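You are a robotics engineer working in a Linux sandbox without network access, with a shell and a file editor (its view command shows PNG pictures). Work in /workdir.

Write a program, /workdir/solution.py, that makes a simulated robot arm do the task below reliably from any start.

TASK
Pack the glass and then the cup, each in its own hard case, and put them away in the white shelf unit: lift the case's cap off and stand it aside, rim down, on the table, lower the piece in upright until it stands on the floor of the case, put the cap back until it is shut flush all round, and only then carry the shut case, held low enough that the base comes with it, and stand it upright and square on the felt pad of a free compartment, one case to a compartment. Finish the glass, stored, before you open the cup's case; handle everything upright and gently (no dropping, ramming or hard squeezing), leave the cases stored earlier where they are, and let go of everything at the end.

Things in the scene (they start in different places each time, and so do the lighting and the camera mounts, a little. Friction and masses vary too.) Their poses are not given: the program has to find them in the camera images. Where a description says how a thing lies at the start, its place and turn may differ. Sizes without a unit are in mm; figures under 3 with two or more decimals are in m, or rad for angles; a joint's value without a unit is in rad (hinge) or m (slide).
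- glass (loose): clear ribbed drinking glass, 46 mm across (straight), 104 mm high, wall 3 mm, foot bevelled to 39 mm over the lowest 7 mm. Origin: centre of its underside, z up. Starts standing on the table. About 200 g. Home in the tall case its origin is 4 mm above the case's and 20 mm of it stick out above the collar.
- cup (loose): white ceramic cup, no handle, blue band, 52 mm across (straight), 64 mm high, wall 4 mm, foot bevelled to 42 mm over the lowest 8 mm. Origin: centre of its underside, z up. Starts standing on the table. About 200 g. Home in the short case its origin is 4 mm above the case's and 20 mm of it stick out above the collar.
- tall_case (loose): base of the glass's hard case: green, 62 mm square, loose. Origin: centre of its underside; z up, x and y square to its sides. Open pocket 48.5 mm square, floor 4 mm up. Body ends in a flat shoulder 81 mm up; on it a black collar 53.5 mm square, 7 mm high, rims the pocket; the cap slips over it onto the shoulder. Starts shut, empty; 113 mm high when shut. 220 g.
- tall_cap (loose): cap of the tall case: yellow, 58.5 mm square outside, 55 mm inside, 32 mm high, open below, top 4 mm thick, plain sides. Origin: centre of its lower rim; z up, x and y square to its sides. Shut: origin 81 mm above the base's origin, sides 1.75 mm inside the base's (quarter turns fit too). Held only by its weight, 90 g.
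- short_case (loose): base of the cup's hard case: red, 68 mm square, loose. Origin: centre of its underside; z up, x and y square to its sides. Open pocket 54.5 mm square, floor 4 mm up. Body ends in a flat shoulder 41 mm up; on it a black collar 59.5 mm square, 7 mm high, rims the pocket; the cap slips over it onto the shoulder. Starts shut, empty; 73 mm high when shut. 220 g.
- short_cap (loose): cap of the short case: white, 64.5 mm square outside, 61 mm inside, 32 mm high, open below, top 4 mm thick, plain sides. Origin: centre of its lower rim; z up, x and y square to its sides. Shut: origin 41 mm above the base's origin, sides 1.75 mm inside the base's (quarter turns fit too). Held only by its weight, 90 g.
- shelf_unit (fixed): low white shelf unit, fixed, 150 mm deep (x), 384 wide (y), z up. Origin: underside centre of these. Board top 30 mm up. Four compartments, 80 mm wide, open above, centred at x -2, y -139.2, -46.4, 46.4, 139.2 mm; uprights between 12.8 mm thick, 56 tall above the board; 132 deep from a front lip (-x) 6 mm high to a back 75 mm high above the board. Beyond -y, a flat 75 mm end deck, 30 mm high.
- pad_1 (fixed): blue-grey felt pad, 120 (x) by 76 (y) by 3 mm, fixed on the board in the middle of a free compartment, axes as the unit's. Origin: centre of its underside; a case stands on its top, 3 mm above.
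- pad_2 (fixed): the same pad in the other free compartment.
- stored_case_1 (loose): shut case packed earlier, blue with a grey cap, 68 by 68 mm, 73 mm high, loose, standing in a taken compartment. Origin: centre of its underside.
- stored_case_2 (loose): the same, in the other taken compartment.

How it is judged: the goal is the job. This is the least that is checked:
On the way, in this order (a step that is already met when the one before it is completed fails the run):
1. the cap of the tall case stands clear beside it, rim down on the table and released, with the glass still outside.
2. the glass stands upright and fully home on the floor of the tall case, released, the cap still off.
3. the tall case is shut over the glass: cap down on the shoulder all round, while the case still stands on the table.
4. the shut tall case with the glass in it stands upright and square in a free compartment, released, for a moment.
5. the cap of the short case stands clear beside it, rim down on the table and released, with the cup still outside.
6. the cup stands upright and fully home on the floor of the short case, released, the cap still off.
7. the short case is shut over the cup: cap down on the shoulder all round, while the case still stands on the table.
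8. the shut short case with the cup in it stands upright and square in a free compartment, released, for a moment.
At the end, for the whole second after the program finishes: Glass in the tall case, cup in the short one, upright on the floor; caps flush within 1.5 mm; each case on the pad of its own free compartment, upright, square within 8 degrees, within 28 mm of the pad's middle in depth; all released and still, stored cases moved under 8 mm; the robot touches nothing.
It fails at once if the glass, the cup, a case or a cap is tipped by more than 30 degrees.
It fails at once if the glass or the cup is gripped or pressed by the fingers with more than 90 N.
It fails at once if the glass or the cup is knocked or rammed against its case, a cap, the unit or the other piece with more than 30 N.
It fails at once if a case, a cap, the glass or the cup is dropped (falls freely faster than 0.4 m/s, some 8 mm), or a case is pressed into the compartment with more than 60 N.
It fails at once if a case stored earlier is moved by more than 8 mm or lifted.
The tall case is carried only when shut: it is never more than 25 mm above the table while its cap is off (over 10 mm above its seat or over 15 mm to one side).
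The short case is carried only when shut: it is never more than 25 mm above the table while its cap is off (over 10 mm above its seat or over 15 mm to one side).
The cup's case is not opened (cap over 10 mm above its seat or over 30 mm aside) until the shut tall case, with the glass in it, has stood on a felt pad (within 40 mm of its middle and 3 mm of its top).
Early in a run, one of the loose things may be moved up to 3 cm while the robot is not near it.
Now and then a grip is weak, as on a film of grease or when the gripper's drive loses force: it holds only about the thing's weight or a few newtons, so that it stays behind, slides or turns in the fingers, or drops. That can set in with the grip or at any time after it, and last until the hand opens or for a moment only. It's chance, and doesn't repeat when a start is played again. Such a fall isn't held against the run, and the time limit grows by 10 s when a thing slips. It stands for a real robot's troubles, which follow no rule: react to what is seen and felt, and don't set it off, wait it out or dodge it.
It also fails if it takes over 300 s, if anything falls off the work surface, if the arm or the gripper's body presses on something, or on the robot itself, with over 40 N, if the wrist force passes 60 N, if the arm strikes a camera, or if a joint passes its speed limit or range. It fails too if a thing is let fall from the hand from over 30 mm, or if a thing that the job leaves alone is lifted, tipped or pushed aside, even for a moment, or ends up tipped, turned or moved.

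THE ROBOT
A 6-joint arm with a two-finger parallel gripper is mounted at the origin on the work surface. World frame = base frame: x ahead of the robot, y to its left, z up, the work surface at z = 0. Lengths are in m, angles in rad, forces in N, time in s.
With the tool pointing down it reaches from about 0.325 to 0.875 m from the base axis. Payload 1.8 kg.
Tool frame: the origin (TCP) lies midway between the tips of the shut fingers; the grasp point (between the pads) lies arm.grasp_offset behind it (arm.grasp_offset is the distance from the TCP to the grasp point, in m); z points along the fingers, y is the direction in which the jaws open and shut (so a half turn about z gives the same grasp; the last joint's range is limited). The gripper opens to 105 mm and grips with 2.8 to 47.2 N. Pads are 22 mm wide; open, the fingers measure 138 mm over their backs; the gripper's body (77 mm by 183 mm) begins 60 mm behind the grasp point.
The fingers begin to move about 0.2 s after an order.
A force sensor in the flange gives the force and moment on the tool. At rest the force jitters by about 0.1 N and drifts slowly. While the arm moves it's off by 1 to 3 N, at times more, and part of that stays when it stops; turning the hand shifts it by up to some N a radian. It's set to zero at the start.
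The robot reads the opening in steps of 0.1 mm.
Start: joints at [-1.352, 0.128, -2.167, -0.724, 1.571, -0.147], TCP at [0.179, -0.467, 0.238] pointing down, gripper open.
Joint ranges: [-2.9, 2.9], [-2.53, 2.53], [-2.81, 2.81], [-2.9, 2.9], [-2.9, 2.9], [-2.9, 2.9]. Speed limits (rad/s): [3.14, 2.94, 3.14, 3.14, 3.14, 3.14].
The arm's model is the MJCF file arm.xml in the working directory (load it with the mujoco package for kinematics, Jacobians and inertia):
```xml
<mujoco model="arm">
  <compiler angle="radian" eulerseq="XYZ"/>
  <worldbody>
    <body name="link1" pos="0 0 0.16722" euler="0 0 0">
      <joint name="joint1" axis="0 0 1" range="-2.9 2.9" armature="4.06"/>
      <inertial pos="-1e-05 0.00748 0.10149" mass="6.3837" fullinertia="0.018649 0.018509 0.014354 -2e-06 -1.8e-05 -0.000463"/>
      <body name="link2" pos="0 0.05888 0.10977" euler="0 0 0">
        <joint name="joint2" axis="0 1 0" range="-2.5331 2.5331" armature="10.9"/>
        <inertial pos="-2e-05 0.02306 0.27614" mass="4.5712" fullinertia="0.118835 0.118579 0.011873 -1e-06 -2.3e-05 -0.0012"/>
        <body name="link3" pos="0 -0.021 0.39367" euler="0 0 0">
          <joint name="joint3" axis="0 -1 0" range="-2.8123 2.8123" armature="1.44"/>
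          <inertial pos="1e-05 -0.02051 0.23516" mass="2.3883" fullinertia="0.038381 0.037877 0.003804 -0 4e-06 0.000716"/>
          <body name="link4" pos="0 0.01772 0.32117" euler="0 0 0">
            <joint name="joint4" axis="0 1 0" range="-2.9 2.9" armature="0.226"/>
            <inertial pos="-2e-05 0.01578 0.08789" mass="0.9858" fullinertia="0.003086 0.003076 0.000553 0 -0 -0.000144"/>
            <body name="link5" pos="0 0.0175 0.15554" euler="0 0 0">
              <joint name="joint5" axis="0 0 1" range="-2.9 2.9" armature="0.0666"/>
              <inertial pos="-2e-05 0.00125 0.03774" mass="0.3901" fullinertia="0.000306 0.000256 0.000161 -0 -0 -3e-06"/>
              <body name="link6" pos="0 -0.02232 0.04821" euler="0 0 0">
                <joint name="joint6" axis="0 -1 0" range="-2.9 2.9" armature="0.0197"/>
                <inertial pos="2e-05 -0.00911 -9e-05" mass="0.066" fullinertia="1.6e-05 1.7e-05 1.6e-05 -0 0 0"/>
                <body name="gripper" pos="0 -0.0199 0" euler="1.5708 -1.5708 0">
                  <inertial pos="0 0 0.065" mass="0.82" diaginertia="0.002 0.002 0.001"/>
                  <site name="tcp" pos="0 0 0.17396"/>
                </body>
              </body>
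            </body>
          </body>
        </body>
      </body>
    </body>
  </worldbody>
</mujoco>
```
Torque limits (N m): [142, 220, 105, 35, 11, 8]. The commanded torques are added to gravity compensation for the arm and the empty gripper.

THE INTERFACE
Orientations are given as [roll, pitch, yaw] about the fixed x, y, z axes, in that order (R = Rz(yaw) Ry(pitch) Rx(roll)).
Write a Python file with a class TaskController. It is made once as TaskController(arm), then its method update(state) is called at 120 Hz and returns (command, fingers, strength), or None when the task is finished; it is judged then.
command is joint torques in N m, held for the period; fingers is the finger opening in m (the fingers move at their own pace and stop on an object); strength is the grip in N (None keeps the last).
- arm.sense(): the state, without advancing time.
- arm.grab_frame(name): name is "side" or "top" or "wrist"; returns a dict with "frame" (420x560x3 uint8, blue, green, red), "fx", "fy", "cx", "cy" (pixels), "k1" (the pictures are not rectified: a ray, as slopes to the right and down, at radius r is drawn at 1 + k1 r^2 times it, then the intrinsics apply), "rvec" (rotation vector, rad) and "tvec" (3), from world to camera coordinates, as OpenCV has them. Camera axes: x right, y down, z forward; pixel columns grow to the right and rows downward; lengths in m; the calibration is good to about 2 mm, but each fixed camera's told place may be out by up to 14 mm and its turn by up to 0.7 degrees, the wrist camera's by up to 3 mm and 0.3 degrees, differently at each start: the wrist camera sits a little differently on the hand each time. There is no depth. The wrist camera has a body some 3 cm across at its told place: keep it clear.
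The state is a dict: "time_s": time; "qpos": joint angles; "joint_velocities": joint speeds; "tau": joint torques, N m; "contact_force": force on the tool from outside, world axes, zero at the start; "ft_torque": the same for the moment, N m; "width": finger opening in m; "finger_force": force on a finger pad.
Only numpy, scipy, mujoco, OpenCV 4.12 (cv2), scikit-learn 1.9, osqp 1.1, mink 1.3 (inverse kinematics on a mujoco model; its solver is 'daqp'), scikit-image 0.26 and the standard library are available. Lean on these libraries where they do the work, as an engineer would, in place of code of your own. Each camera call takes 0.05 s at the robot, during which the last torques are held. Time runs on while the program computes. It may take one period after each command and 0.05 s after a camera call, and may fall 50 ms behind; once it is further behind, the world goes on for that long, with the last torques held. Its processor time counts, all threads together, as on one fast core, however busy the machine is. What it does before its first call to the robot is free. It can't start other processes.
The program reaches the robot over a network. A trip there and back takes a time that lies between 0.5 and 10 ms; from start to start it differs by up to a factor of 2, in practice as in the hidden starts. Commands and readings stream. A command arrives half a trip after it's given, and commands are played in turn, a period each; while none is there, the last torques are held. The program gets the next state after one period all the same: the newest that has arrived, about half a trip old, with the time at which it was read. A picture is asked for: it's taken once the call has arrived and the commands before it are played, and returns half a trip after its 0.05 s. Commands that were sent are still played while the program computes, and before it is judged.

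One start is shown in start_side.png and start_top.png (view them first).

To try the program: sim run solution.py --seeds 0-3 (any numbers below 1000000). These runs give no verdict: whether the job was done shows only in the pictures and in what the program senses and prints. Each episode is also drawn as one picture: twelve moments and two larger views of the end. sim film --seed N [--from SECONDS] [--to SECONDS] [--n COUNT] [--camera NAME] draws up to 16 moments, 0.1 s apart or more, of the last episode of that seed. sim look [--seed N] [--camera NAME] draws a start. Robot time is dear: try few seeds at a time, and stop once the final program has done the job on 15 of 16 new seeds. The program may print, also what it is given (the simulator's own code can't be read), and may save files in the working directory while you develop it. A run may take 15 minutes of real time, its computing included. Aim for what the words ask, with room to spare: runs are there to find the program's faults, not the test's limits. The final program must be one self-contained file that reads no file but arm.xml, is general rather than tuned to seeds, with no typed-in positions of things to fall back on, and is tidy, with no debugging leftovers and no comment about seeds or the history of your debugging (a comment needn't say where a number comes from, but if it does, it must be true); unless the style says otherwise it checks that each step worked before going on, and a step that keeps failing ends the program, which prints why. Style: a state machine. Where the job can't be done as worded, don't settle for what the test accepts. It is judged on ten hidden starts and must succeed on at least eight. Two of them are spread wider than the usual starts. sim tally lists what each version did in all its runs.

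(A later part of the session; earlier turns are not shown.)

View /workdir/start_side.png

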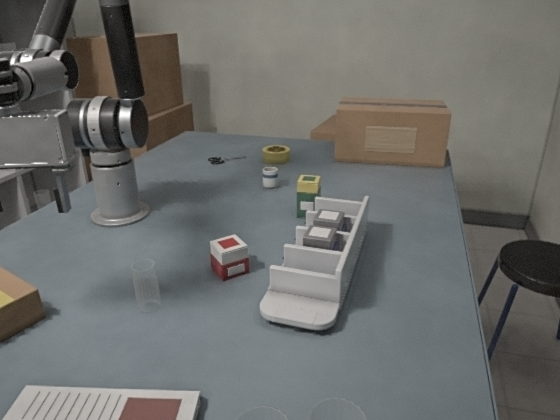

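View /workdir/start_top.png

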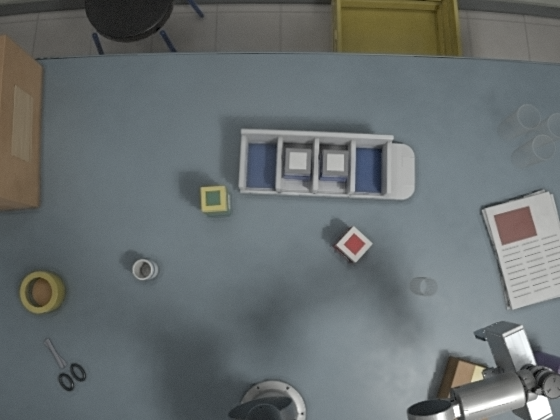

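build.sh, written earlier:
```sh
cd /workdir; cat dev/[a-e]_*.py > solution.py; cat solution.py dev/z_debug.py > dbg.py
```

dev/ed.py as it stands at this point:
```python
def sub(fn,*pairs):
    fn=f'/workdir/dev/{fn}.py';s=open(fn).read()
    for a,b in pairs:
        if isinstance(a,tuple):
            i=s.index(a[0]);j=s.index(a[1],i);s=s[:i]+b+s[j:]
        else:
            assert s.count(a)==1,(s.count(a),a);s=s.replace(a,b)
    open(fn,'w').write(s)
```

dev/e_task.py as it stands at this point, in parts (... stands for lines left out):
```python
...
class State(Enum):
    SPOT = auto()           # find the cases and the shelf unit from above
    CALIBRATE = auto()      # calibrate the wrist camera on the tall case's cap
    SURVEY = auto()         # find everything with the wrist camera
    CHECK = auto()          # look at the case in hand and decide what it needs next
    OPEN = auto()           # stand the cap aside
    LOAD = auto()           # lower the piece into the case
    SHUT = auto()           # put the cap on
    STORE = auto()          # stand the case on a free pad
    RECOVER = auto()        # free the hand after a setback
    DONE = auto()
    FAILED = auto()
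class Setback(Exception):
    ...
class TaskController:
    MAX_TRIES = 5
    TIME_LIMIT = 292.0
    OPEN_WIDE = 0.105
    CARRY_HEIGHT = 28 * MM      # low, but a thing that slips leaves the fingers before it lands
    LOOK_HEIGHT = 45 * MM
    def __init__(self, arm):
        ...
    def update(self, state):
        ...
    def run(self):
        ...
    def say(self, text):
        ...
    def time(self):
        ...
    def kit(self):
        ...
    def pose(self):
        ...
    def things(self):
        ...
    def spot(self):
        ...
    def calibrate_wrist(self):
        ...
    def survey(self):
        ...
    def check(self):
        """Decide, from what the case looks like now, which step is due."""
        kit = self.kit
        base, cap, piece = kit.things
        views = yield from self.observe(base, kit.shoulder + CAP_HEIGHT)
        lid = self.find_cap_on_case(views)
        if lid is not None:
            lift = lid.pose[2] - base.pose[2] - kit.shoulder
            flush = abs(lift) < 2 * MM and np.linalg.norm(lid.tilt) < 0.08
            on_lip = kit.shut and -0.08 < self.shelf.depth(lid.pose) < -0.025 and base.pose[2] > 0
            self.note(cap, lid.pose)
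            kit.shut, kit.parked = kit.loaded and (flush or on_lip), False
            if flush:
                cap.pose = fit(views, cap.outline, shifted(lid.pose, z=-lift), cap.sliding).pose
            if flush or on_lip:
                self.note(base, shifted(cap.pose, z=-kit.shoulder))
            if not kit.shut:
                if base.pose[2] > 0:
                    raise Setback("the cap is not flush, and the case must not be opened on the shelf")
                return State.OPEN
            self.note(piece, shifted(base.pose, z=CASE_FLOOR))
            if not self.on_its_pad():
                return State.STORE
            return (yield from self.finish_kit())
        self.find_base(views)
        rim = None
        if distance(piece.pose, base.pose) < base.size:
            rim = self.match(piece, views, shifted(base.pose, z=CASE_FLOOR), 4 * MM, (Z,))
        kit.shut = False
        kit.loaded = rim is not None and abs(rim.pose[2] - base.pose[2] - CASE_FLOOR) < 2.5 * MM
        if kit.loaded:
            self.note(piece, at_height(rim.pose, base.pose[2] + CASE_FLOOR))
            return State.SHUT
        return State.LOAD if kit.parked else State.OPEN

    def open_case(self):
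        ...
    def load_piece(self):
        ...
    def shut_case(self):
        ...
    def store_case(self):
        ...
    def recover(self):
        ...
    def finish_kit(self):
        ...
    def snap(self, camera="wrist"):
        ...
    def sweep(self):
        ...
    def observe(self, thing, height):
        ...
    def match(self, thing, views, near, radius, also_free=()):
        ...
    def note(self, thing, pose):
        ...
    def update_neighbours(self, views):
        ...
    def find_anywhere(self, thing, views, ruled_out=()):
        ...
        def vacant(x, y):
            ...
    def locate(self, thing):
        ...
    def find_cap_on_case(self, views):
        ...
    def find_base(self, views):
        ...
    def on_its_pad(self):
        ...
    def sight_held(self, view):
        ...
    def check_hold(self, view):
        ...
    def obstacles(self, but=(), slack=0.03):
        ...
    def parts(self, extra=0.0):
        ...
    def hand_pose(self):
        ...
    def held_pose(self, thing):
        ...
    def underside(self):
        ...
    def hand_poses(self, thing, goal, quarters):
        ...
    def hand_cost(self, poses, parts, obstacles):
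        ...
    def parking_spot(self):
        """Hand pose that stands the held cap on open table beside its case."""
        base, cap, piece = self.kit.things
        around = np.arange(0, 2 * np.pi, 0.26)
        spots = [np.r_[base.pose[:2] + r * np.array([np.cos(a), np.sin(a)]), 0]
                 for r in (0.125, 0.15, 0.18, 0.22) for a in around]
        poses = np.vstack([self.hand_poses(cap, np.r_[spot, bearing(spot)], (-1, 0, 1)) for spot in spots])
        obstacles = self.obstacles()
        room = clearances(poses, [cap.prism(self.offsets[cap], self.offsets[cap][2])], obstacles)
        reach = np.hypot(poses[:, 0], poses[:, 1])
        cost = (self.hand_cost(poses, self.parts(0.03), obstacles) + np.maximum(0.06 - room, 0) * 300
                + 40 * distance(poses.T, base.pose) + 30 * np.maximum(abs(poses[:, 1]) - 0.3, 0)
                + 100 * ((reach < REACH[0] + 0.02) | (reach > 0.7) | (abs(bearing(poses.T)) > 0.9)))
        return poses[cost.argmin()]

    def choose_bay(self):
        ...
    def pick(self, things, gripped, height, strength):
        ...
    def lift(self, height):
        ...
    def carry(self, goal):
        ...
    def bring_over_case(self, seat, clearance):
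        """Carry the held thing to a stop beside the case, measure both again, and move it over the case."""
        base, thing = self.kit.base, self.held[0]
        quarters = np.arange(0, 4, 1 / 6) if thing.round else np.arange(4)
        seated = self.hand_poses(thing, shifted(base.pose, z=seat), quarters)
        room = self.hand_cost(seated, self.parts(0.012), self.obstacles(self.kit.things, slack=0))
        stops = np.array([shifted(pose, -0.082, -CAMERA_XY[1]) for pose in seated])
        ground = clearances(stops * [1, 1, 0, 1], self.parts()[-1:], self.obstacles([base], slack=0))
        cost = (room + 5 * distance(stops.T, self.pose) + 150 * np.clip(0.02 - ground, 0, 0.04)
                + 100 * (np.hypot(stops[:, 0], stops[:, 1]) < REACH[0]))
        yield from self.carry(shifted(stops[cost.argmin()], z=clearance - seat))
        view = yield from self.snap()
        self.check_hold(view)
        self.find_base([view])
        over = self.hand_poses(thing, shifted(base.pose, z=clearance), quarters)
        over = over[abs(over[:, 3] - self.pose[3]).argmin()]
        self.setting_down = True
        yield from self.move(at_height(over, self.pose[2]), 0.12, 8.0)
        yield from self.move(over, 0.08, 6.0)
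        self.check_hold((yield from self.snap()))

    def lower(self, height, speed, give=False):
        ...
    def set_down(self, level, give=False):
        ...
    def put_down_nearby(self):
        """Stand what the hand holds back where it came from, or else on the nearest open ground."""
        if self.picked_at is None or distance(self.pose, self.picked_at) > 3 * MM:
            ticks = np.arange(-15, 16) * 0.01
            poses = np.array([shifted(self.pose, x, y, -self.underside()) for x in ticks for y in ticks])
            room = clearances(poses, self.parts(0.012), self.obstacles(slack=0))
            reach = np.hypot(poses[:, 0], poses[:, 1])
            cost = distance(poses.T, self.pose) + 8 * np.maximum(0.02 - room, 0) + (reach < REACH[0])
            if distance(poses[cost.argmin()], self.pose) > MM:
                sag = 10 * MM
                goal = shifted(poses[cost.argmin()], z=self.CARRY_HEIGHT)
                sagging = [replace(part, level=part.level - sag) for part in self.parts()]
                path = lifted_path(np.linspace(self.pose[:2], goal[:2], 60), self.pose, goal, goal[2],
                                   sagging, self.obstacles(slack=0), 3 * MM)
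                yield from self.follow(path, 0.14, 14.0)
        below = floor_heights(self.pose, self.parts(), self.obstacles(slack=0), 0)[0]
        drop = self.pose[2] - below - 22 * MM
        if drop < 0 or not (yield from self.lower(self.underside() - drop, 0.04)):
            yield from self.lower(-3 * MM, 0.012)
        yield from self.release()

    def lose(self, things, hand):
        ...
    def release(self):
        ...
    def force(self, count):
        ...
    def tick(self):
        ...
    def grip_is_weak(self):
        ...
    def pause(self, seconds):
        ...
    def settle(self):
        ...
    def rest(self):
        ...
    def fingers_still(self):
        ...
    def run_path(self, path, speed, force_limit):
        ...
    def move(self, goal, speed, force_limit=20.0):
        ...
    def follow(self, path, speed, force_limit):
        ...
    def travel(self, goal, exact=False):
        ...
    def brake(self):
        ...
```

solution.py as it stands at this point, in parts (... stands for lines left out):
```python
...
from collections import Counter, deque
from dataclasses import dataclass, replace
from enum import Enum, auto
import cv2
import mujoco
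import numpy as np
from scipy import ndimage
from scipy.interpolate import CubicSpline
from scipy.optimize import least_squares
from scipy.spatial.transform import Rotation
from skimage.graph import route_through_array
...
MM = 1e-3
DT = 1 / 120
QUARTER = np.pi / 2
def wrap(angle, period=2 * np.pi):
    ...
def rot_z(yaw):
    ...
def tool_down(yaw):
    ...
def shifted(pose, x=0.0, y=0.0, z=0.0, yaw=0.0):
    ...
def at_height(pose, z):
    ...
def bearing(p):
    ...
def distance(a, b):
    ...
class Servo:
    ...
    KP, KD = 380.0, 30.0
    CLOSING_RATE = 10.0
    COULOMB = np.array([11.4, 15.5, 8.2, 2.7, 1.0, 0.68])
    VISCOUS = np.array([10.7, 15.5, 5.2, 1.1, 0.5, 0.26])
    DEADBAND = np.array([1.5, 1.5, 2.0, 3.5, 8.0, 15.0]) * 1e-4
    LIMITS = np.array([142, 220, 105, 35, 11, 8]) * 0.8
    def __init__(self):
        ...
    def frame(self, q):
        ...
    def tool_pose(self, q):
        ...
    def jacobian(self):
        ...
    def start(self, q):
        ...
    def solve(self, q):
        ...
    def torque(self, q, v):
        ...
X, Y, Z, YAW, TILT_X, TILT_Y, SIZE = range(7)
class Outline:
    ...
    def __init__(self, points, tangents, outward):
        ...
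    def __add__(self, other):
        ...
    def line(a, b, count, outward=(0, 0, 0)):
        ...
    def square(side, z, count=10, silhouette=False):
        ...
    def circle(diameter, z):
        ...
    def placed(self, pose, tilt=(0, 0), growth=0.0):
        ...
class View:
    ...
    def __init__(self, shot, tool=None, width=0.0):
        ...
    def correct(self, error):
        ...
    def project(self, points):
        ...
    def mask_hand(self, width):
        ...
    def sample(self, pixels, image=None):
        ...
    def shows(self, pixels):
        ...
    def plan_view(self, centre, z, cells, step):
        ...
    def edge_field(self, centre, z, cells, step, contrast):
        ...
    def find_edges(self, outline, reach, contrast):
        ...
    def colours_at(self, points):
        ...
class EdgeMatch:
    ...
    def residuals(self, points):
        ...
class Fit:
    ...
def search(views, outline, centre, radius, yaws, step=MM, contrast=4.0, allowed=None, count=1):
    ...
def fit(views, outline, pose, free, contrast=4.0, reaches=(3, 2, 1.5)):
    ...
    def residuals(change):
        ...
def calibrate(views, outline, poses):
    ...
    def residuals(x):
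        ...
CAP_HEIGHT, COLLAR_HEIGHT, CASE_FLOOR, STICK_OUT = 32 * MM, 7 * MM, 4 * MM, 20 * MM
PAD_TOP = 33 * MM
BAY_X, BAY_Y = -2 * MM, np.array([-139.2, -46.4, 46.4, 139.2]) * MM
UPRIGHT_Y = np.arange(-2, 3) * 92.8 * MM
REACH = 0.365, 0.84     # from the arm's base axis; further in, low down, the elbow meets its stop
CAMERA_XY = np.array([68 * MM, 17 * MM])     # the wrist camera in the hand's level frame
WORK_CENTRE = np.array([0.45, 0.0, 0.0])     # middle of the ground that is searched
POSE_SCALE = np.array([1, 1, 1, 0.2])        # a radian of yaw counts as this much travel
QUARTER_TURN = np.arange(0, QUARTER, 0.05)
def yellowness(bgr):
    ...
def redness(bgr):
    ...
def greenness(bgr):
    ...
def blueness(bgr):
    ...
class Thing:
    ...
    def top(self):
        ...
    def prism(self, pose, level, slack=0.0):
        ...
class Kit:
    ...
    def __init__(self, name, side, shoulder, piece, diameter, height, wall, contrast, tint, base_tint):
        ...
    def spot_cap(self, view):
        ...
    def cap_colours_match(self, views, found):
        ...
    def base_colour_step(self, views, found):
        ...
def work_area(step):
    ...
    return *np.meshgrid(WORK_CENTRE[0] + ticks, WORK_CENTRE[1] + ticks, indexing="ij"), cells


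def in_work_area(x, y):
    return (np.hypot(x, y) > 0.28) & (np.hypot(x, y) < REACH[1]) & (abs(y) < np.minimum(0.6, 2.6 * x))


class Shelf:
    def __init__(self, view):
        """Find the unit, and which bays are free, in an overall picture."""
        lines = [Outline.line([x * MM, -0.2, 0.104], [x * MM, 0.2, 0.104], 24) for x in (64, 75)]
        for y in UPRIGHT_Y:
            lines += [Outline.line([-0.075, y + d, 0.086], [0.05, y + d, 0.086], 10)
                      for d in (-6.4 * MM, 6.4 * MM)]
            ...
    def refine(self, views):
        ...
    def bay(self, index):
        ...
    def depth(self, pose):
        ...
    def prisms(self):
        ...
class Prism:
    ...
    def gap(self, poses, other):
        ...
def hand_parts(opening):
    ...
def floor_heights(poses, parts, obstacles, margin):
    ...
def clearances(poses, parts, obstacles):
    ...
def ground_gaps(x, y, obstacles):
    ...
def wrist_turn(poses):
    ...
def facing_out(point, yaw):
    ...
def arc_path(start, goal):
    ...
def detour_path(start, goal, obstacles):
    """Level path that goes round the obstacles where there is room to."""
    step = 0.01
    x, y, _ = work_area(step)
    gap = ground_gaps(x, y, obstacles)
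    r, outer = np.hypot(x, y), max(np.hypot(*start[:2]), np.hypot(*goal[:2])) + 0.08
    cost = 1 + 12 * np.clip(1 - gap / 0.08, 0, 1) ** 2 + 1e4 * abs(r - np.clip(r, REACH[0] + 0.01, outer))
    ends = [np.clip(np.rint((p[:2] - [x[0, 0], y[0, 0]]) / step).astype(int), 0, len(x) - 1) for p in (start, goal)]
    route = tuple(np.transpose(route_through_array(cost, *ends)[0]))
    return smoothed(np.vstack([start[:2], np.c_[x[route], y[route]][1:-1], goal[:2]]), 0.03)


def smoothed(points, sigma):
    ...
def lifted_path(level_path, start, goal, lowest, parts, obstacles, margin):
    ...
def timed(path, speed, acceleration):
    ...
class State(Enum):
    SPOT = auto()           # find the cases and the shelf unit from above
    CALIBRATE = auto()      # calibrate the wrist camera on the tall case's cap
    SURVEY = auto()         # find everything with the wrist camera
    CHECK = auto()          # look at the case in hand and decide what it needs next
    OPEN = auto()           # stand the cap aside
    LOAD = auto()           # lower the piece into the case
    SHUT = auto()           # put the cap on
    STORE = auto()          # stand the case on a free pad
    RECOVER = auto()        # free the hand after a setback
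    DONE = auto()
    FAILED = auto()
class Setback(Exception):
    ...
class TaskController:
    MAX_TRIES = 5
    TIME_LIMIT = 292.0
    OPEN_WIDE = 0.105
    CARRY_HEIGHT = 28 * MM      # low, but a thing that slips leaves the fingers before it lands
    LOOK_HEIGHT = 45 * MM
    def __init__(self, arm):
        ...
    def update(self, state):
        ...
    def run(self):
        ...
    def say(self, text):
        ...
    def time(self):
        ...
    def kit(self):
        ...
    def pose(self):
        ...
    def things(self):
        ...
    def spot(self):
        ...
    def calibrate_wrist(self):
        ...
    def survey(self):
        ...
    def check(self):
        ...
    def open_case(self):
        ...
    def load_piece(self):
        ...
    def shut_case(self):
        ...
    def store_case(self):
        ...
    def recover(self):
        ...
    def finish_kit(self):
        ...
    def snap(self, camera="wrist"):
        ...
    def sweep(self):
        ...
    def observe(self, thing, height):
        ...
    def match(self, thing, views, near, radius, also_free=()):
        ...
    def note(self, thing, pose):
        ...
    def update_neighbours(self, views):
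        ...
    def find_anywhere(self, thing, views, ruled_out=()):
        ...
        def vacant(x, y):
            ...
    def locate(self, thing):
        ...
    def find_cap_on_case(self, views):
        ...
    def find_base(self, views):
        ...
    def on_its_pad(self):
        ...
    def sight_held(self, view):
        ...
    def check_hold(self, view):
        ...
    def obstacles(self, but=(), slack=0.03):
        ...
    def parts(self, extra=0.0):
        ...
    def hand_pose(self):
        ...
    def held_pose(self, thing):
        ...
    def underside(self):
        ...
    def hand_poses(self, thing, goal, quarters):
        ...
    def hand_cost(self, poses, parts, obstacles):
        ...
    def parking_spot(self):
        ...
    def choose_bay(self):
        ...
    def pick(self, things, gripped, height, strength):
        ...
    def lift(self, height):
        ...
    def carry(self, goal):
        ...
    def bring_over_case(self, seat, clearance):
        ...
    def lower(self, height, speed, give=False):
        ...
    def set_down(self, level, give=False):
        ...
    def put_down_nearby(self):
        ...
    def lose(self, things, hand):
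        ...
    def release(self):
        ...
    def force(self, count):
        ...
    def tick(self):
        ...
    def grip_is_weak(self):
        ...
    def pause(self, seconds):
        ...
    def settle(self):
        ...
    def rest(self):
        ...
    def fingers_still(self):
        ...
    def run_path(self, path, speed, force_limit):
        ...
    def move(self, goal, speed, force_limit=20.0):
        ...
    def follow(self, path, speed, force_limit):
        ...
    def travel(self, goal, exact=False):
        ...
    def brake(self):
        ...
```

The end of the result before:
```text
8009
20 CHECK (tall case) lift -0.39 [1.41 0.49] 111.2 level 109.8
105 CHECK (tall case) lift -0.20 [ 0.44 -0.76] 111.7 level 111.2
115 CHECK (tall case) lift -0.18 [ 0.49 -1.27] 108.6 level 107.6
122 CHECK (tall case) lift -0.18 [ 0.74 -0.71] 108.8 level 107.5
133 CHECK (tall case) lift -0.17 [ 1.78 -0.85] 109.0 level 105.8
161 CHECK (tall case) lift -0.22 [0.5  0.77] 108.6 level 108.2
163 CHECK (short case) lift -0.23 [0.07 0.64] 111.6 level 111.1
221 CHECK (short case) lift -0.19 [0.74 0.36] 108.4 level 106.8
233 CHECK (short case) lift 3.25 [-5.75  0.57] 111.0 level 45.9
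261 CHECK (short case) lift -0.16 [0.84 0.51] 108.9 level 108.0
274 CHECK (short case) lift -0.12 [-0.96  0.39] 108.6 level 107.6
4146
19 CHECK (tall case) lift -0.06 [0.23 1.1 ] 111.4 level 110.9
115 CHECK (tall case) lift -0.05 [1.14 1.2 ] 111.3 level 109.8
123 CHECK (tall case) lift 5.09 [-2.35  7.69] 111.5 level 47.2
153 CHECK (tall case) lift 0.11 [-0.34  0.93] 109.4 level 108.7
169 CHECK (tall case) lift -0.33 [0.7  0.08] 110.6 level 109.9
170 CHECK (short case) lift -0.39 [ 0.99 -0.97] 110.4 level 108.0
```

```bash
cd /workdir; python - <<'E'
import sys;sys.path.insert(0,'/workdir/dev')
from ed import sub
sub('d_scene',
("class Shelf:",'''def outlying(x, y):
    """How far a place lies out to the side, where the table's other clutter is."""
    return np.maximum(abs(y) - np.minimum(0.42, 1.15 * x), 0)


class Shelf:'''),
("    cost = 1 + 12 * np.clip(1 - gap / 0.08, 0, 1) ** 2 + 1e4 * abs(r - np.clip(r, REACH[0] + 0.01, outer))","    cost = (1 + 12 * np.clip(1 - gap / 0.08, 0, 1) ** 2 + 150 * outlying(x, y)\n            + 1e4 * abs(r - np.clip(r, REACH[0] + 0.01, outer)))"))
sub('e_task',
(("            lift = lid.pose[2]","            if flush or on_lip:"),'''            seat = base.pose[2] + kit.shoulder
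            level = fit(views, cap.outline, at_height(lid.pose, seat), cap.sliding)
            flush = abs(lid.pose[2] - seat) < MM or level.points > 0.93 * lid.points
            on_lip = kit.shut and base.pose[2] > 0 and self.shelf.depth(lid.pose) < -0.025
            self.note(cap, level.pose if flush else lid.pose)
            kit.shut, kit.parked = kit.loaded and (flush or on_lip), False
'''),
("                + 100 * (np.hypot(stops[:, 0], stops[:, 1]) < REACH[0]))","                + 60 * outlying(*stops.T[:2]) + 100 * (np.hypot(*stops.T[:2]) < REACH[0]))"),
("30 * np.maximum(abs(poses[:, 1]) - 0.3, 0)","150 * outlying(*poses.T[:2])"),
(" | (reach > 0.7) | (abs(bearing(poses.T)) > 0.9))"," | (reach > 0.7))"),
("            cost = distance(poses.T, self.pose) + 8 * np.maximum(0.02 - room, 0) + (reach < REACH[0])","            cost = (distance(poses.T, self.pose) + 8 * np.maximum(0.02 - room, 0) + outlying(*poses.T[:2])\n                    + (reach < REACH[0]) + (reach > REACH[1]))"),
)
E
sh dev/build.sh; cat dev/e_task.py
```

```bash
cd /workdir; rm -f data/r*; time sim run dbg.py --seeds 11-16
```

```text
# -------------------------------------------------------------------------------- state machine

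class State(Enum):
    SPOT = auto()           # find the cases and the shelf unit from above
    CALIBRATE = auto()      # calibrate the wrist camera on the tall case's cap
    SURVEY = auto()         # find everything with the wrist camera
    CHECK = auto()          # look at the case in hand and decide what it needs next
    OPEN = auto()           # stand the cap aside
    LOAD = auto()           # lower the piece into the case
    SHUT = auto()           # put the cap on
    STORE = auto()          # stand the case on a free pad
    RECOVER = auto()        # free the hand after a setback
    DONE = auto()
    FAILED = auto()


class Setback(Exception):
    """A step did not go as planned."""


class TaskController:
    MAX_TRIES = 5
    TIME_LIMIT = 292.0
    OPEN_WIDE = 0.105
    CARRY_HEIGHT = 28 * MM      # low, but a thing that slips leaves the fingers before it lands
    LOOK_HEIGHT = 45 * MM

    def __init__(self, arm):
        self.arm = arm
        self.servo = Servo()
        self.kits = [
            Kit("tall", 62, 81, "glass", 46, 104, 3, 1.2, lambda bgr: -yellowness(bgr), greenness),
            Kit("short", 68, 41, "cup", 52, 64, 4, 5.0, redness, redness)]
        self.todo = deque(self.kits)
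        self.shelf = None
        self.calibration = np.zeros(6)
        self.opening, self.strength = self.OPEN_WIDE, 10.0
        self.held = []              # the things in the hand; the first is the one the camera sees
        self.gripped = None         # the one of them that the fingers touch
        self.offsets = {}           # their poses in the hand's level frame
        self.grip_width = None      # set while the grip is being watched
        self.picked_at = None
        self.first_sight = None
        self.setting_down = False
        self.forces = deque(maxlen=24)
        self.squeezes = deque(maxlen=5)
        self.resting = False
        self.tries = Counter()
        self.now = self.home = None
        self.machine = self.run()

    def update(self, state):
        if self.now is None:
            self.servo.start(state["qpos"])
            self.home = self.pose.copy()
        self.now = state
        self.forces.append(np.array(state["contact_force"]))
        self.squeezes.append(state["finger_force"])
        if next(self.machine, State.DONE) is State.DONE:
            return None
        torque = self.servo.torque(np.array(state["qpos"]), np.array(state["joint_velocities"]))
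        return self.servo.load if self.resting else torque, self.opening, self.strength

    def run(self):
        handlers = {
            State.SPOT: self.spot, State.CALIBRATE: self.calibrate_wrist, State.SURVEY: self.survey,
            State.CHECK: self.check, State.OPEN: self.open_case, State.LOAD: self.load_piece,
            State.SHUT: self.shut_case, State.STORE: self.store_case, State.RECOVER: self.recover}
        state, reason = State.SPOT, "its check did not pass"
        while state in handlers:
            step = self.kit.name, state
            self.tries[step] += 1
            if self.tries[step] > self.MAX_TRIES * (4 if state in (State.CHECK, State.RECOVER) else 1):
                self.say(f"giving up: {state.name} keeps failing for the {self.kit.name} case ({reason})")
                state = State.FAILED
            elif self.time > self.TIME_LIMIT and state is not State.RECOVER:
                self.say("giving up: out of time")
                state = State.FAILED
            else:
                self.say(f"{state.name} ({self.kit.name} case)")
                try:
                    state = yield from handlers[state]()
                except Setback as setback:
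                    reason = str(setback)
                    self.say(f"setback: {reason}")
                    if state is State.CHECK:
                        self.tries[step] += 3
                    state = State.SPOT if self.kits[0].piece.pose is None else State.RECOVER
        if state is State.DONE:
            self.say("done: both cases are packed and stored")

    def say(self, text):
        print(f"{self.time:6.1f} s  {text}")

    @property
    def time(self):
        return self.now["time_s"]

    @property
    def kit(self):
        return self.todo[0]

    @property
    def pose(self):
        return self.servo.pose

    @property
    def things(self):
        return [thing for kit in self.kits for thing in kit.things if thing.pose is not None]

    # States

    def spot(self):
        if self.shelf is not None:
            yield from self.travel(self.home)
        view = yield from self.snap("top")
        self.shelf = Shelf(view)
        for kit in self.kits:
            found = self.match(kit.cap, [view], kit.spot_cap(view), 0.012)
            if found is None:
                raise Setback(f"the {kit.name} case is not in the overhead picture")
            kit.cap.pose, kit.base.pose = found.pose, at_height(found.pose, 0)
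        return State.CALIBRATE

    def calibrate_wrist(self):
        cap = self.kit.cap
        self.calibration = np.zeros(6)
        views, poses, radius = [], [], 0.06
        for turn, ahead, aside, above in ((-1.3, 0.11, 0.05, 0.11), (-1.3, 0.03, 0.0, 0.035), (0.0, 0.09, -0.04, 0.035),
                                          (1.3, 0.03, 0.0, 0.035), (1.3, 0.03, 0.0, 0.13)):
            spot = np.r_[cap.pose[:2], cap.top + above, bearing(cap.pose) + turn]
            yield from self.travel(shifted(spot, -ahead, -aside))
            views.append((yield from self.snap()))
            found = self.match(cap, views[-1:], cap.pose, radius)
            if found is None:
                raise Setback("the tall cap is not in the wrist picture")
            cap.pose, radius = found.pose, 0.04
            if poses:
                cap.pose[3] = poses[0][3] + wrap(cap.pose[3] - poses[0][3], QUARTER)
            poses.append(cap.pose)
        change, pose, residual = calibrate(views, cap.outline, poses)
        if residual > 0.5:
            raise Setback(f"the wrist camera's calibration is off by {residual:.1f} pixels")
        self.calibration = change
        cap.pose, self.kit.base.pose = pose, at_height(pose, 0)
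        return State.SURVEY

    def survey(self):
        views = yield from self.sweep()
        if self.shelf.refine(views) < 0.4:
            raise Setback("the shelf unit is not where the overhead picture showed it")
        for kit in reversed(self.kits):
            found = self.match(kit.cap, views, kit.cap.pose, 0.06)
            if found is None:
                raise Setback(f"the {kit.name} case is not in the wrist pictures")
            self.note(kit.cap, found.pose)
            self.note(kit.base, at_height(found.pose, 0))
        for kit in reversed(self.kits):
            self.find_anywhere(kit.piece, views)
        return State.CHECK

    def check(self):
        """Decide, from what the case looks like now, which step is due."""
        kit = self.kit
        base, cap, piece = kit.things
        views = yield from self.observe(base, kit.shoulder + CAP_HEIGHT)
        lid = self.find_cap_on_case(views)
        if lid is not None:
            seat = base.pose[2] + kit.shoulder
            level = fit(views, cap.outline, at_height(lid.pose, seat), cap.sliding)
            flush = abs(lid.pose[2] - seat) < MM or level.points > 0.93 * lid.points
            on_lip = kit.shut and base.pose[2] > 0 and self.shelf.depth(lid.pose) < -0.025
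            self.note(cap, level.pose if flush else lid.pose)
            kit.shut, kit.parked = kit.loaded and (flush or on_lip), False
            if flush or on_lip:
                self.note(base, shifted(cap.pose, z=-kit.shoulder))
            if not kit.shut:
                if base.pose[2] > 0:
                    raise Setback("the cap is not flush, and the case must not be opened on the shelf")
                return State.OPEN
            self.note(piece, shifted(base.pose, z=CASE_FLOOR))
            if not self.on_its_pad():
                return State.STORE
            return (yield from self.finish_kit())
        self.find_base(views)
        rim = None
        if distance(piece.pose, base.pose) < base.size:
            rim = self.match(piece, views, shifted(base.pose, z=CASE_FLOOR), 4 * MM, (Z,))
        kit.shut = False
        kit.loaded = rim is not None and abs(rim.pose[2] - base.pose[2] - CASE_FLOOR) < 2.5 * MM
        if kit.loaded:
            self.note(piece, at_height(rim.pose, base.pose[2] + CASE_FLOOR))
            return State.SHUT
        return State.LOAD if kit.parked else State.OPEN

    def open_case(self):
        kit = self.kit
        base, cap, _ = kit.things
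        if self.time - cap.seen > 1.0:
            yield from self.locate(cap)
        yield from self.pick([cap], cap, 10 * MM, 12.0)
        on_case = distance(cap.pose, base.pose) < base.size
        clear = base.pose[2] + base.height + (STICK_OUT if kit.loaded else 0) + 6 * MM
        yield from self.lift(max(clear * on_case, self.CARRY_HEIGHT))
        yield from self.carry(shifted(self.parking_spot(), z=self.CARRY_HEIGHT))
        yield from self.set_down(0.0)
        yield from self.locate(cap)
        kit.parked = True
        return State.CHECK

    def load_piece(self):
        base, _, piece = self.kit.things
        yield from self.locate(piece)
        yield from self.pick([piece], piece, piece.height - STICK_OUT + 4 * MM, 14.0)
        yield from self.lift(max(piece.pose[2] + 10 * MM, self.CARRY_HEIGHT))
        yield from self.bring_over_case(CASE_FLOOR, base.height + 8 * MM)
        if (yield from self.lower(base.top - 10 * MM, 0.015, give=True)):
            raise Setback(f"the {piece.name} caught on the collar")
        yield from self.set_down(base.pose[2] + CASE_FLOOR, give=True)
        return State.CHECK

    def shut_case(self):
        kit = self.kit
        base, cap, piece = kit.things
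        yield from self.locate(cap)
        yield from self.pick([cap], cap, 10 * MM, 14.0)
        yield from self.lift(cap.pose[2] + self.CARRY_HEIGHT)
        yield from self.bring_over_case(kit.shoulder, base.height + STICK_OUT + 8 * MM)
        if (yield from self.lower(base.top + 3 * MM, 0.025)):
            raise Setback(f"the {cap.name} caught on the {piece.name}")
        centred, seat = self.pose.copy(), base.pose[2] + kit.shoulder
        ring = [(np.cos(a), np.sin(a)) for a in np.pi / 4 * np.array([0, 4, 2, 6, 1, 5, 3, 7])]
        for x, y in np.vstack([[0, 0], 0.9 * MM * np.array(ring), 1.8 * MM * np.array(ring)]):
            yield from self.move(shifted(centred, x, y), 0.02)
            touched = yield from self.lower(seat - 2 * MM, 0.008)
            if not touched or self.underside() < seat + COLLAR_HEIGHT / 2:
                yield from self.release()
                return State.CHECK
            yield from self.move(at_height(self.pose, centred[2]), 0.02)
            self.check_hold((yield from self.snap()))
        raise Setback("the cap does not go over the collar")

    def store_case(self):
        kit = self.kit
        base, cap, piece = kit.things
        if kit.bay is None:
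            kit.bay = self.choose_bay()
        bay = self.shelf.bay(kit.bay)
        yield from self.pick([cap, base, piece], base, kit.shoulder - 20 * MM, 28.0)
        yield from self.lift(base.pose[2] + self.CARRY_HEIGHT)
        inside = self.hand_poses(base, bay, (-1, 1))
        inside = inside[np.argmin(wrist_turn(inside) + 0.3 * abs(inside[:, 3] - self.pose[3]))]
        entry = shifted(inside, z=11 * MM)
        entry[:2] -= 0.135 * rot_z(bay[3])[:2, 0]
        yield from self.carry(entry)
        self.check_hold((yield from self.snap()))
        self.setting_down = True
        yield from self.follow(lifted_path(np.linspace(entry[:2], inside[:2], 60), self.pose, shifted(inside, z=11 * MM),
                                           entry[2], self.parts(), self.obstacles(), 3 * MM), 0.09, 8.0)
        yield from self.set_down(PAD_TOP)
        return State.CHECK

    def recover(self):
        """Put down what is still in the hand, or take in that it is gone, and back off."""
        mishap = self.hand_pose() - 0.05 * self.servo.velocity
        self.grip_width = None
        yield from self.brake()
        yield from self.pause(0.15)
        width = self.now["width"]
        if len(self.held) > 1 and abs(width - self.kit.cap.size) < 1.5 * MM:
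            self.lose(self.held[1:], mishap)
            self.gripped, self.picked_at = self.kit.cap, None
            self.offsets[self.kit.cap][2] = -10 * MM        # it slid down with the base before the fingers caught it
        elif self.held and width < self.held[0].size - 3.5 * MM:
            self.lose(self.held, mishap)
        if self.held:
            yield from self.put_down_nearby()
        else:
            self.opening = min(self.now["width"] + 0.012, self.OPEN_WIDE)
            yield from self.release()
        return State.CHECK

    def finish_kit(self):
        if len(self.todo) > 1:
            self.todo.popleft()
            return State.CHECK
        yield from self.move(shifted(self.pose, z=0.04), 0.2)
        yield from self.rest()
        return State.DONE

    # Seeing

    def snap(self, camera="wrist"):
        """A picture with the arm at rest; it stays so while the picture is worked on."""
        yield from self.rest()
        shot = self.arm.grab_frame(camera)
        self.resting = False
        if camera != "wrist":
            return View(shot)
        view = View(shot, self.servo.frame(self.now["qpos"]), self.now["width"])
        view.correct(self.calibration)
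        return view

    def sweep(self):
        """Wrist pictures of the ground before the shelf unit and of the unit."""
        inner = [np.array([0.43 * np.cos(a), 0.43 * np.sin(a), 0.25, a]) for a in (0.75, 0.3, -0.3, -0.75)]
        left, right = (np.array([0.6 * np.cos(a), 0.6 * np.sin(a), 0.25, a]) for a in (0.72, -0.72))
        stops = [right, *(shifted(self.shelf.pose, -0.05, y, 0.21) for y in (-0.08, 0.08)), left, *inner]
        if bearing(self.pose) > 0:
            stops = stops[3::-1] + stops[:3:-1]
        views = []
        for stop in stops:
            yield from self.travel(stop)
            views.append((yield from self.snap()))
        return views

    def observe(self, thing, height):
        """Two close wrist pictures, some way apart, of the place where the thing was last known."""
        turns = np.arange(-1.8, 1.81, 0.1)
        above = [np.r_[thing.pose[:2], thing.pose[2] + height + self.LOOK_HEIGHT, bearing(thing.pose) + turn]
                 for turn in turns]
        too_close = np.array([np.hypot(*shifted(pose, *-CAMERA_XY)[:2]) < REACH[0] for pose in above])
        above = above[np.argmin(abs(turns - self.pose[3] + bearing(self.pose)) + 0.2 * abs(turns) + 10 * too_close)]
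        stops = sorted((above, shifted(above, *-CAMERA_XY)), key=lambda stop: distance(stop, self.pose))
< truncated lines 325-436 >
...thing.prism(thing.pose, thing.top, slack * (thing in unsure))
                                      for thing in self.things if thing not in self.held and thing not in but]

    def parts(self, extra=0.0):
        opening = self.now["width"] + extra
        return hand_parts(opening) + [t.prism(self.offsets[t], self.offsets[t][2]) for t in self.held]

    def hand_pose(self):
        return self.servo.tool_pose(self.now["qpos"])

    def held_pose(self, thing):
        return shifted(self.hand_pose(), *self.offsets[thing])

    def underside(self):
        return self.hand_pose()[2] + min(self.offsets[thing][2] for thing in self.held)

    def hand_poses(self, thing, goal, quarters):
        """Hand poses that put a held thing at `goal`, turned by the given numbers of quarter turns."""
        offset = self.offsets[thing]
        poses = [np.r_[goal[:3], facing_out(goal, goal[3] + k * QUARTER)] for k in quarters]
        return np.array([shifted(pose, *-offset[:3]) for pose in poses])

    def hand_cost(self, poses, parts, obstacles):
        """Lower for poses with room round the hand, the wrist mid-range and little turning to get there."""
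        room = clearances(poses, parts, obstacles)
        turning = abs(wrap(poses[:, 3] - bearing(poses.T) - self.pose[3] + bearing(self.pose)))
        return (np.maximum(0.02 - room, 0) / MM + 0.4 * wrist_turn(poses) + 0.5 * turning
                + 100 * (wrist_turn(poses) > 2.3) + 100 * (room < MM))

    def parking_spot(self):
        """Hand pose that stands the held cap on open table beside its case."""
        base, cap, piece = self.kit.things
        around = np.arange(0, 2 * np.pi, 0.26)
        spots = [np.r_[base.pose[:2] + r * np.array([np.cos(a), np.sin(a)]), 0]
                 for r in (0.125, 0.15, 0.18, 0.22) for a in around]
        poses = np.vstack([self.hand_poses(cap, np.r_[spot, bearing(spot)], (-1, 0, 1)) for spot in spots])
        obstacles = self.obstacles()
        room = clearances(poses, [cap.prism(self.offsets[cap], self.offsets[cap][2])], obstacles)
        reach = np.hypot(poses[:, 0], poses[:, 1])
        cost = (self.hand_cost(poses, self.parts(0.03), obstacles) + np.maximum(0.06 - room, 0) * 300
                + 40 * distance(poses.T, base.pose) + 150 * outlying(*poses.T[:2])
                + 100 * ((reach < REACH[0] + 0.02) | (reach > 0.7)))
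        return poses[cost.argmin()]

    def choose_bay(self):
        """The free bay with the most room before it; of equals, the nearer."""
        free = [i for i in self.shelf.free if i not in [kit.bay for kit in self.kits]]
        entries = np.array([at_height(shifted(self.shelf.bay(i), -0.135), 0.04) for i in free])
        others = [t.prism(t.pose, t.top) for t in self.things if t not in self.kit.things]
        room = clearances(entries, [Prism(0, 0, 0, 0.06, 0.04, 0)], others)
        return free[np.argmin(distance(entries.T, self.kit.base.pose) - 20 * np.minimum(room, 0.045))]

    # Handling

    def pick(self, things, gripped, height, strength):
        """Grip `gripped` at a height above its underside; `things` come with it."""
        yaws = np.arange(0, 2 * np.pi, np.pi / 12) if gripped.round else gripped.pose[3] + QUARTER * np.arange(4)
        poses = np.array([np.r_[gripped.pose[:2], gripped.pose[2] + height, facing_out(gripped.pose, yaw)]
                          for yaw in yaws])
        own = things + ([self.kit.base, self.kit.piece] if distance(gripped.pose, self.kit.base.pose) < 0.03 else [])
        obstacles = self.obstacles(own, slack=0)
        openings = gripped.size + np.array([0.02, 0.012, 0.007])
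        costs = np.array([self.hand_cost(poses, hand_parts(w), obstacles) + 6 * i for i, w in enumerate(openings)])
        i, j = np.unravel_index(costs.argmin(), costs.shape)
        if costs[i, j] > 100:
            raise Setback(f"there is no room to grip the {gripped.name}")
        self.opening, grasp = openings[i], poses[j]
        yield from self.travel(at_height(grasp, max(thing.top for thing in things) + 0.02), exact=True)
        yield from self.move(grasp, 0.08, 6.0)
        yield from self.settle()
        self.opening, self.strength = gripped.size - 0.012, 5.0
        yield from self.fingers_still()
        self.strength = strength
        yield from self.pause(0.35)
        if abs(self.now["width"] - gripped.size) > 2.5 * MM:
            raise Setback(f"the fingers did not close squarely on the {gripped.name}")
        if self.grip_is_weak():
            raise Setback(f"the grip on the {gripped.name} is weak")
        self.held, self.gripped, self.picked_at = list(things), gripped, self.hand_pose()
        self.offsets = {t: np.array([0, 0, t.pose[2] - self.picked_at[2], 0]) for t in things}
        view = yield from self.snap()
        seen, hand = things[0], self.hand_pose()
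        found = fit([view], seen.outline, self.held_pose(seen), seen.sliding, seen.contrast)
        if found.support > 0.4:
            for thing in things:
                self.offsets[thing][0] = ((found.pose - hand)[:3] @ rot_z(hand[3]))[0]
        self.first_sight = self.sight_held(view)[1]
        self.grip_width = self.now["width"]

    def lift(self, height):
        """Raise the held things' underside to a height, and see that they came along."""
        self.servo.payload = sum(thing.mass for thing in self.held)
        yield from self.move(shifted(self.pose, z=height - self.underside()), 0.06)
        self.check_hold((yield from self.snap()))

    def carry(self, goal):
        obstacles = self.obstacles()
        lowest = self.CARRY_HEIGHT + self.hand_pose()[2] - self.underside()
        path = lifted_path(detour_path(self.pose, goal, obstacles), self.pose, goal, lowest,
                           self.parts(), obstacles, 6 * MM)
        yield from self.follow(path, 0.11 if self.gripped.round else 0.14, 14.0)

    def bring_over_case(self, seat, clearance):
        """Carry the held thing to a stop beside the case, measure both again, and move it over the case."""
        base, thing = self.kit.base, self.held[0]
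        quarters = np.arange(0, 4, 1 / 6) if thing.round else np.arange(4)
        seated = self.hand_poses(thing, shifted(base.pose, z=seat), quarters)
        room = self.hand_cost(seated, self.parts(0.012), self.obstacles(self.kit.things, slack=0))
        stops = np.array([shifted(pose, -0.082, -CAMERA_XY[1]) for pose in seated])
        ground = clearances(stops * [1, 1, 0, 1], self.parts()[-1:], self.obstacles([base], slack=0))
        cost = (room + 5 * distance(stops.T, self.pose) + 150 * np.clip(0.02 - ground, 0, 0.04)
                + 60 * outlying(*stops.T[:2]) + 100 * (np.hypot(*stops.T[:2]) < REACH[0]))
        yield from self.carry(shifted(stops[cost.argmin()], z=clearance - seat))
        view = yield from self.snap()
        self.check_hold(view)
        self.find_base([view])
        over = self.hand_poses(thing, shifted(base.pose, z=clearance), quarters)
        over = over[abs(over[:, 3] - self.pose[3]).argmin()]
        self.setting_down = True
        yield from self.move(at_height(over, self.pose[2]), 0.12, 8.0)
        yield from self.move(over, 0.08, 6.0)
        self.check_hold((yield from self.snap()))

    def lower(self, height, speed, give=False):
        """Lower the held things' underside to a height; stop and return True if they touch first.

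        With `give` the hand yields to sideways forces on the way.
        """
        self.setting_down = True
        yield from self.pause(0.12)
        tare = self.force(12)
        goal = shifted(self.pose, z=height - self.underside())
        aside = np.zeros(4)
        for pose in timed(np.array([self.pose, goal]), speed, 0.3):
            force = self.force(4) - tare
            if force[2] > 3.0 + 40 * speed:
                self.servo.pose = at_height(self.pose, self.hand_pose()[2])
                return True
            push = np.hypot(*force[:2])
            if give and push > 2.5:
                aside[:2] += force[:2] / push * min(push - 2.5, 3) * 1.5 * MM * DT
            self.servo.pose = pose + aside
            yield from self.tick()
        return False

    def set_down(self, level, give=False):
        """Lower the held things until they stand, and let go."""
        touched = yield from self.lower(level + 4 * MM, 0.04, give)
        if not touched:
            yield from self.lower(level - 3 * MM, 0.007, give)
        elif self.underside() > level + 20 * MM:
            raise Setback(f"the {self.gripped.name} met something on the way down")
        yield from self.release()

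    def put_down_nearby(self):
        """Stand what the hand holds back where it came from, or else on the nearest open ground."""
        if self.picked_at is None or distance(self.pose, self.picked_at) > 3 * MM:
            ticks = np.arange(-15, 16) * 0.01
            poses = np.array([shifted(self.pose, x, y, -self.underside()) for x in ticks for y in ticks])
            room = clearances(poses, self.parts(0.012), self.obstacles(slack=0))
            reach = np.hypot(poses[:, 0], poses[:, 1])
            cost = (distance(poses.T, self.pose) + 8 * np.maximum(0.02 - room, 0) + outlying(*poses.T[:2])
                    + (reach < REACH[0]) + (reach > REACH[1]))
            if distance(poses[cost.argmin()], self.pose) > MM:
                sag = 10 * MM
                goal = shifted(poses[cost.argmin()], z=self.CARRY_HEIGHT)
                sagging = [replace(part, level=part.level - sag) for part in self.parts()]
                path = lifted_path(np.linspace(self.pose[:2], goal[:2], 60), self.pose, goal, goal[2],
                                   sagging, self.obstacles(slack=0), 3 * MM)
                yield from self.follow(path, 0.14, 14.0)
        below = floor_heights(self.pose, self.parts(), self.obstacles(slack=0), 0)[0]
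        drop = self.pose[2] - below - 22 * MM
        if drop < 0 or not (yield from self.lower(self.underside() - drop, 0.04)):
            yield from self.lower(-3 * MM, 0.012)
        yield from self.release()

    def lose(self, things, hand):
        """Take it that things left the hand at a pose and now stand on whatever lies below."""
        base = self.kit.base
        places = {thing: shifted(hand, *self.offsets[thing]) for thing in things}
        lowest = min(places.values(), key=lambda pose: pose[2])
        levels = [PAD_TOP if abs(self.shelf.depth(lowest)) < 0.073 else 0.0]
        if base not in things and distance(lowest, base.pose) < 0.6 * base.size:
            if things[0].round:
                levels = [base.pose[2] + CASE_FLOOR, base.top - 8 * MM]
            else:
                levels = [base.pose[2] + self.kit.shoulder, base.top]
                levels += [base.top + STICK_OUT] if self.kit.loaded else []
        level = max([z for z in levels if z < lowest[2] + 4 * MM], default=levels[0])
        for thing, place in places.items():
            thing.pose, thing.seen = at_height(place, level + (place[2] - lowest[2])), self.time - 2
        self.held = [thing for thing in self.held if thing not in things]
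        self.servo.payload = sum(thing.mass for thing in self.held)

    def release(self):
        """Open the fingers a little and draw them straight up, clear of what stands between them."""
        self.grip_width, self.setting_down = None, False
        if self.held:
            self.opening = max(thing.size for thing in self.held) + 0.01
            self.lose(self.held, self.hand_pose())
        yield from self.fingers_still()
        near = [thing.top for thing in self.things if distance(thing.pose, self.pose) < 0.06]
        yield from self.move(at_height(self.pose, max(near + [self.pose[2]]) + 0.015), 0.12)

    # Moving

    def force(self, count):
        return np.mean(list(self.forces)[-count:], 0)

    def tick(self):
        """One control period, watching the grip."""
        yield
        if self.grip_width is None:
            return
        if self.now["width"] < self.grip_width - 2.5 * MM:
            raise Setback(f"the {self.gripped.name} slipped from the fingers")
        if self.grip_is_weak() and not self.setting_down:
            raise Setback(f"the grip on the {self.gripped.name} went weak")

    def grip_is_weak(self):
        return max(self.squeezes) < 0.5 * self.strength

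    def pause(self, seconds):
        for _ in range(int(seconds / DT)):
            yield from self.tick()

    def settle(self):
        for _ in range(int(0.8 / DT)):
            yield from self.tick()
            if (abs(self.servo.error) < 2.5 * Servo.DEADBAND).all() and abs(self.now["joint_velocities"]).max() < 0.004:
                return

    def rest(self):
        """Come to a stop and leave the arm to its friction, so that held torques cannot move it."""
        yield from self.settle()
        self.resting = True
        for _ in range(5):
            yield

    def fingers_still(self):
        yield from self.pause(0.3)
        widths = deque(maxlen=12)
        for _ in range(int(2.0 / DT)):
            widths.append(self.now["width"])
            if len(widths) == widths.maxlen and np.ptp(widths) < 0.15 * MM:
                return
            yield

    def run_path(self, path, speed, force_limit):
        if abs(path - path[0]).max() < 0.02 * MM:
            return
        tare = self.force(12)
        for pose in timed(path, speed, 0.5 if self.held else 0.9):
            self.servo.velocity, self.servo.pose = (pose - self.pose) / DT, pose
            yield from self.tick()
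            if np.linalg.norm(self.force(6) - tare) > force_limit:
                raise Setback("the hand met something")
        self.servo.velocity = np.zeros(4)

    def move(self, goal, speed, force_limit=20.0):
        yield from self.run_path(np.array([self.pose, goal]), speed, force_limit)

    def follow(self, path, speed, force_limit):
        """Move along a path, straight up to its start first."""
        yield from self.move(path[0], min(speed, 0.2), force_limit)
        yield from self.run_path(smoothed(path * POSE_SCALE, 8 * MM) / POSE_SCALE, speed, force_limit)

    def travel(self, goal, exact=False):
        """Move the empty hand over everything to a pose or, unless `exact`, to a safe one close to it."""
        if not exact:
            self.opening = self.OPEN_WIDE
            goal = np.r_[goal[:2] * np.clip(np.hypot(*goal[:2]), *REACH) / np.hypot(*goal[:2]), goal[2:]]
        lowest = np.linspace(self.pose[2], goal[2], 80)
        path = lifted_path(arc_path(self.pose, goal), self.pose, goal, lowest,
                           hand_parts(self.OPEN_WIDE) + [Prism(0, 0, 0, 0.012, 0.05, 0)], self.obstacles(), 0.014)
        yield from self.follow(path, 0.36, 20.0)
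        if exact:
            yield from self.move(goal, 0.15, 10.0)

    def brake(self):
        for share in np.linspace(1, 0, 16):
            self.servo.pose = self.pose + share * self.servo.velocity * DT
            yield
        self.servo.velocity = np.zeros(4)
```

```text
seed 11: ran (179.19 s, 13.07 s of it while the program computed)
  peaks (forces smoothed over 0.04 s; joint_speed as a share of its limit): {'wrist_N': 6.25, 'joint_speed': 0.6}
  printed:
    log 9954
      43.8 s  setback: the grip on the glass is weak
      43.8 s  RECOVER (tall case)
     114.3 s  setback: the cup has shifted in the hand
     114.3 s  RECOVER (short case)
     127.8 s  setback: the cup has shifted in the hand
     127.8 s  RECOVER (short case)
     177.9 s  done: both cases are packed and stored
    cal [-0.09 -1.6  -2.1  -1.22  4.28 -0.2 ] fric [11.88 17.23  8.8   2.83  1.    0.73]
seed 12: ran (149.01 s, 10.9 s of it while the program computed)
  peaks (forces smoothed over 0.04 s; joint_speed as a share of its limit): {'wrist_N': 6.73, 'joint_speed': 0.58}
  printed:
    log 9581
     147.7 s  done: both cases are packed and stored
    cal [ 0.05  0.99  1.63 -1.86 -2.18 -1.08] fric [11.85 16.97  8.77  2.85  1.    0.74]
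seed 13: ran (169.89 s, 11.7 s of it while the program computed)
  peaks (forces smoothed over 0.04 s; joint_speed as a share of its limit): {'wrist_N': 6.8, 'joint_speed': 0.59}
  printed:
    log 1911
      84.6 s  setback: the tall case has shifted in the hand
      84.6 s  RECOVER (tall case)
     168.6 s  done: both cases are packed and stored
    cal [-1.02 -0.36  1.11  1.51  2.33  0.08] fric [11.86 16.7   8.77  2.83  1.    0.73]
seed 14: ran (3.52 s, 1.23 s of it while the program computed)
  peaks (forces smoothed over 0.04 s; joint_speed as a share of its limit): {'wrist_N': 0.55, 'joint_speed': 0.02}
  printed:
       0.5 s  setback: the tall case is not in the overhead picture
       0.8 s  setback: the tall case is not in the overhead picture
       1.2 s  setback: the tall case is not in the overhead picture
       1.6 s  setback: the tall case is not in the overhead picture
       1.9 s  setback: the tall case is not in the overhead picture
       1.9 s  giving up: SPOT keeps failing for the tall case (the tall case is not in the overhead picture)
    log 0715
    cal [0. 0. 0. 0. 0. 0.] fric [11.4  15.5   8.2   2.7   1.    0.68]
seed 15: ran (152.87 s, 10.89 s of it while the program computed)
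  peaks (forces smoothed over 0.04 s; joint_speed as a share of its limit): {'wrist_N': 7.02, 'joint_speed': 0.62}
  printed:
    log 9531
     151.6 s  done: both cases are packed and stored
    cal [ 2.55  1.06  1.39 -5.93 -2.17 -0.85] fric [11.92 16.64  8.7   2.87  1.    0.73]
seed 16: ran (161.2 s, 11.34 s of it while the program computed)
  peaks (forces smoothed over 0.04 s; joint_speed as a share of its limit): {'wrist_N': 6.49, 'joint_speed': 0.59}
  printed:
    log 0097
      45.9 s  setback: the glass slipped from the fingers
      45.9 s  RECOVER (tall case)
     159.9 s  done: both cases are packed and stored
    cal [ 0.9  -1.45  0.69 -1.91  1.7  -0.1 ] fric [11.86 16.9   8.79  2.82  1.    0.73]
seed 11 drawn, picture: /workdir/pics/film_26_11.png
seed 12 drawn, picture: /workdir/pics/film_26_12.png
seed 13 drawn, picture: /workdir/pics/film_26_13.png
seed 14 drawn, picture: /workdir/pics/film_26_14.png
seed 15 drawn, picture: /workdir/pics/film_26_15.png
seed 16 drawn, picture: /workdir/pics/film_26_16.png
6 run

real	8m29.296s
user	0m0.052s
sys	0m0.015s
```

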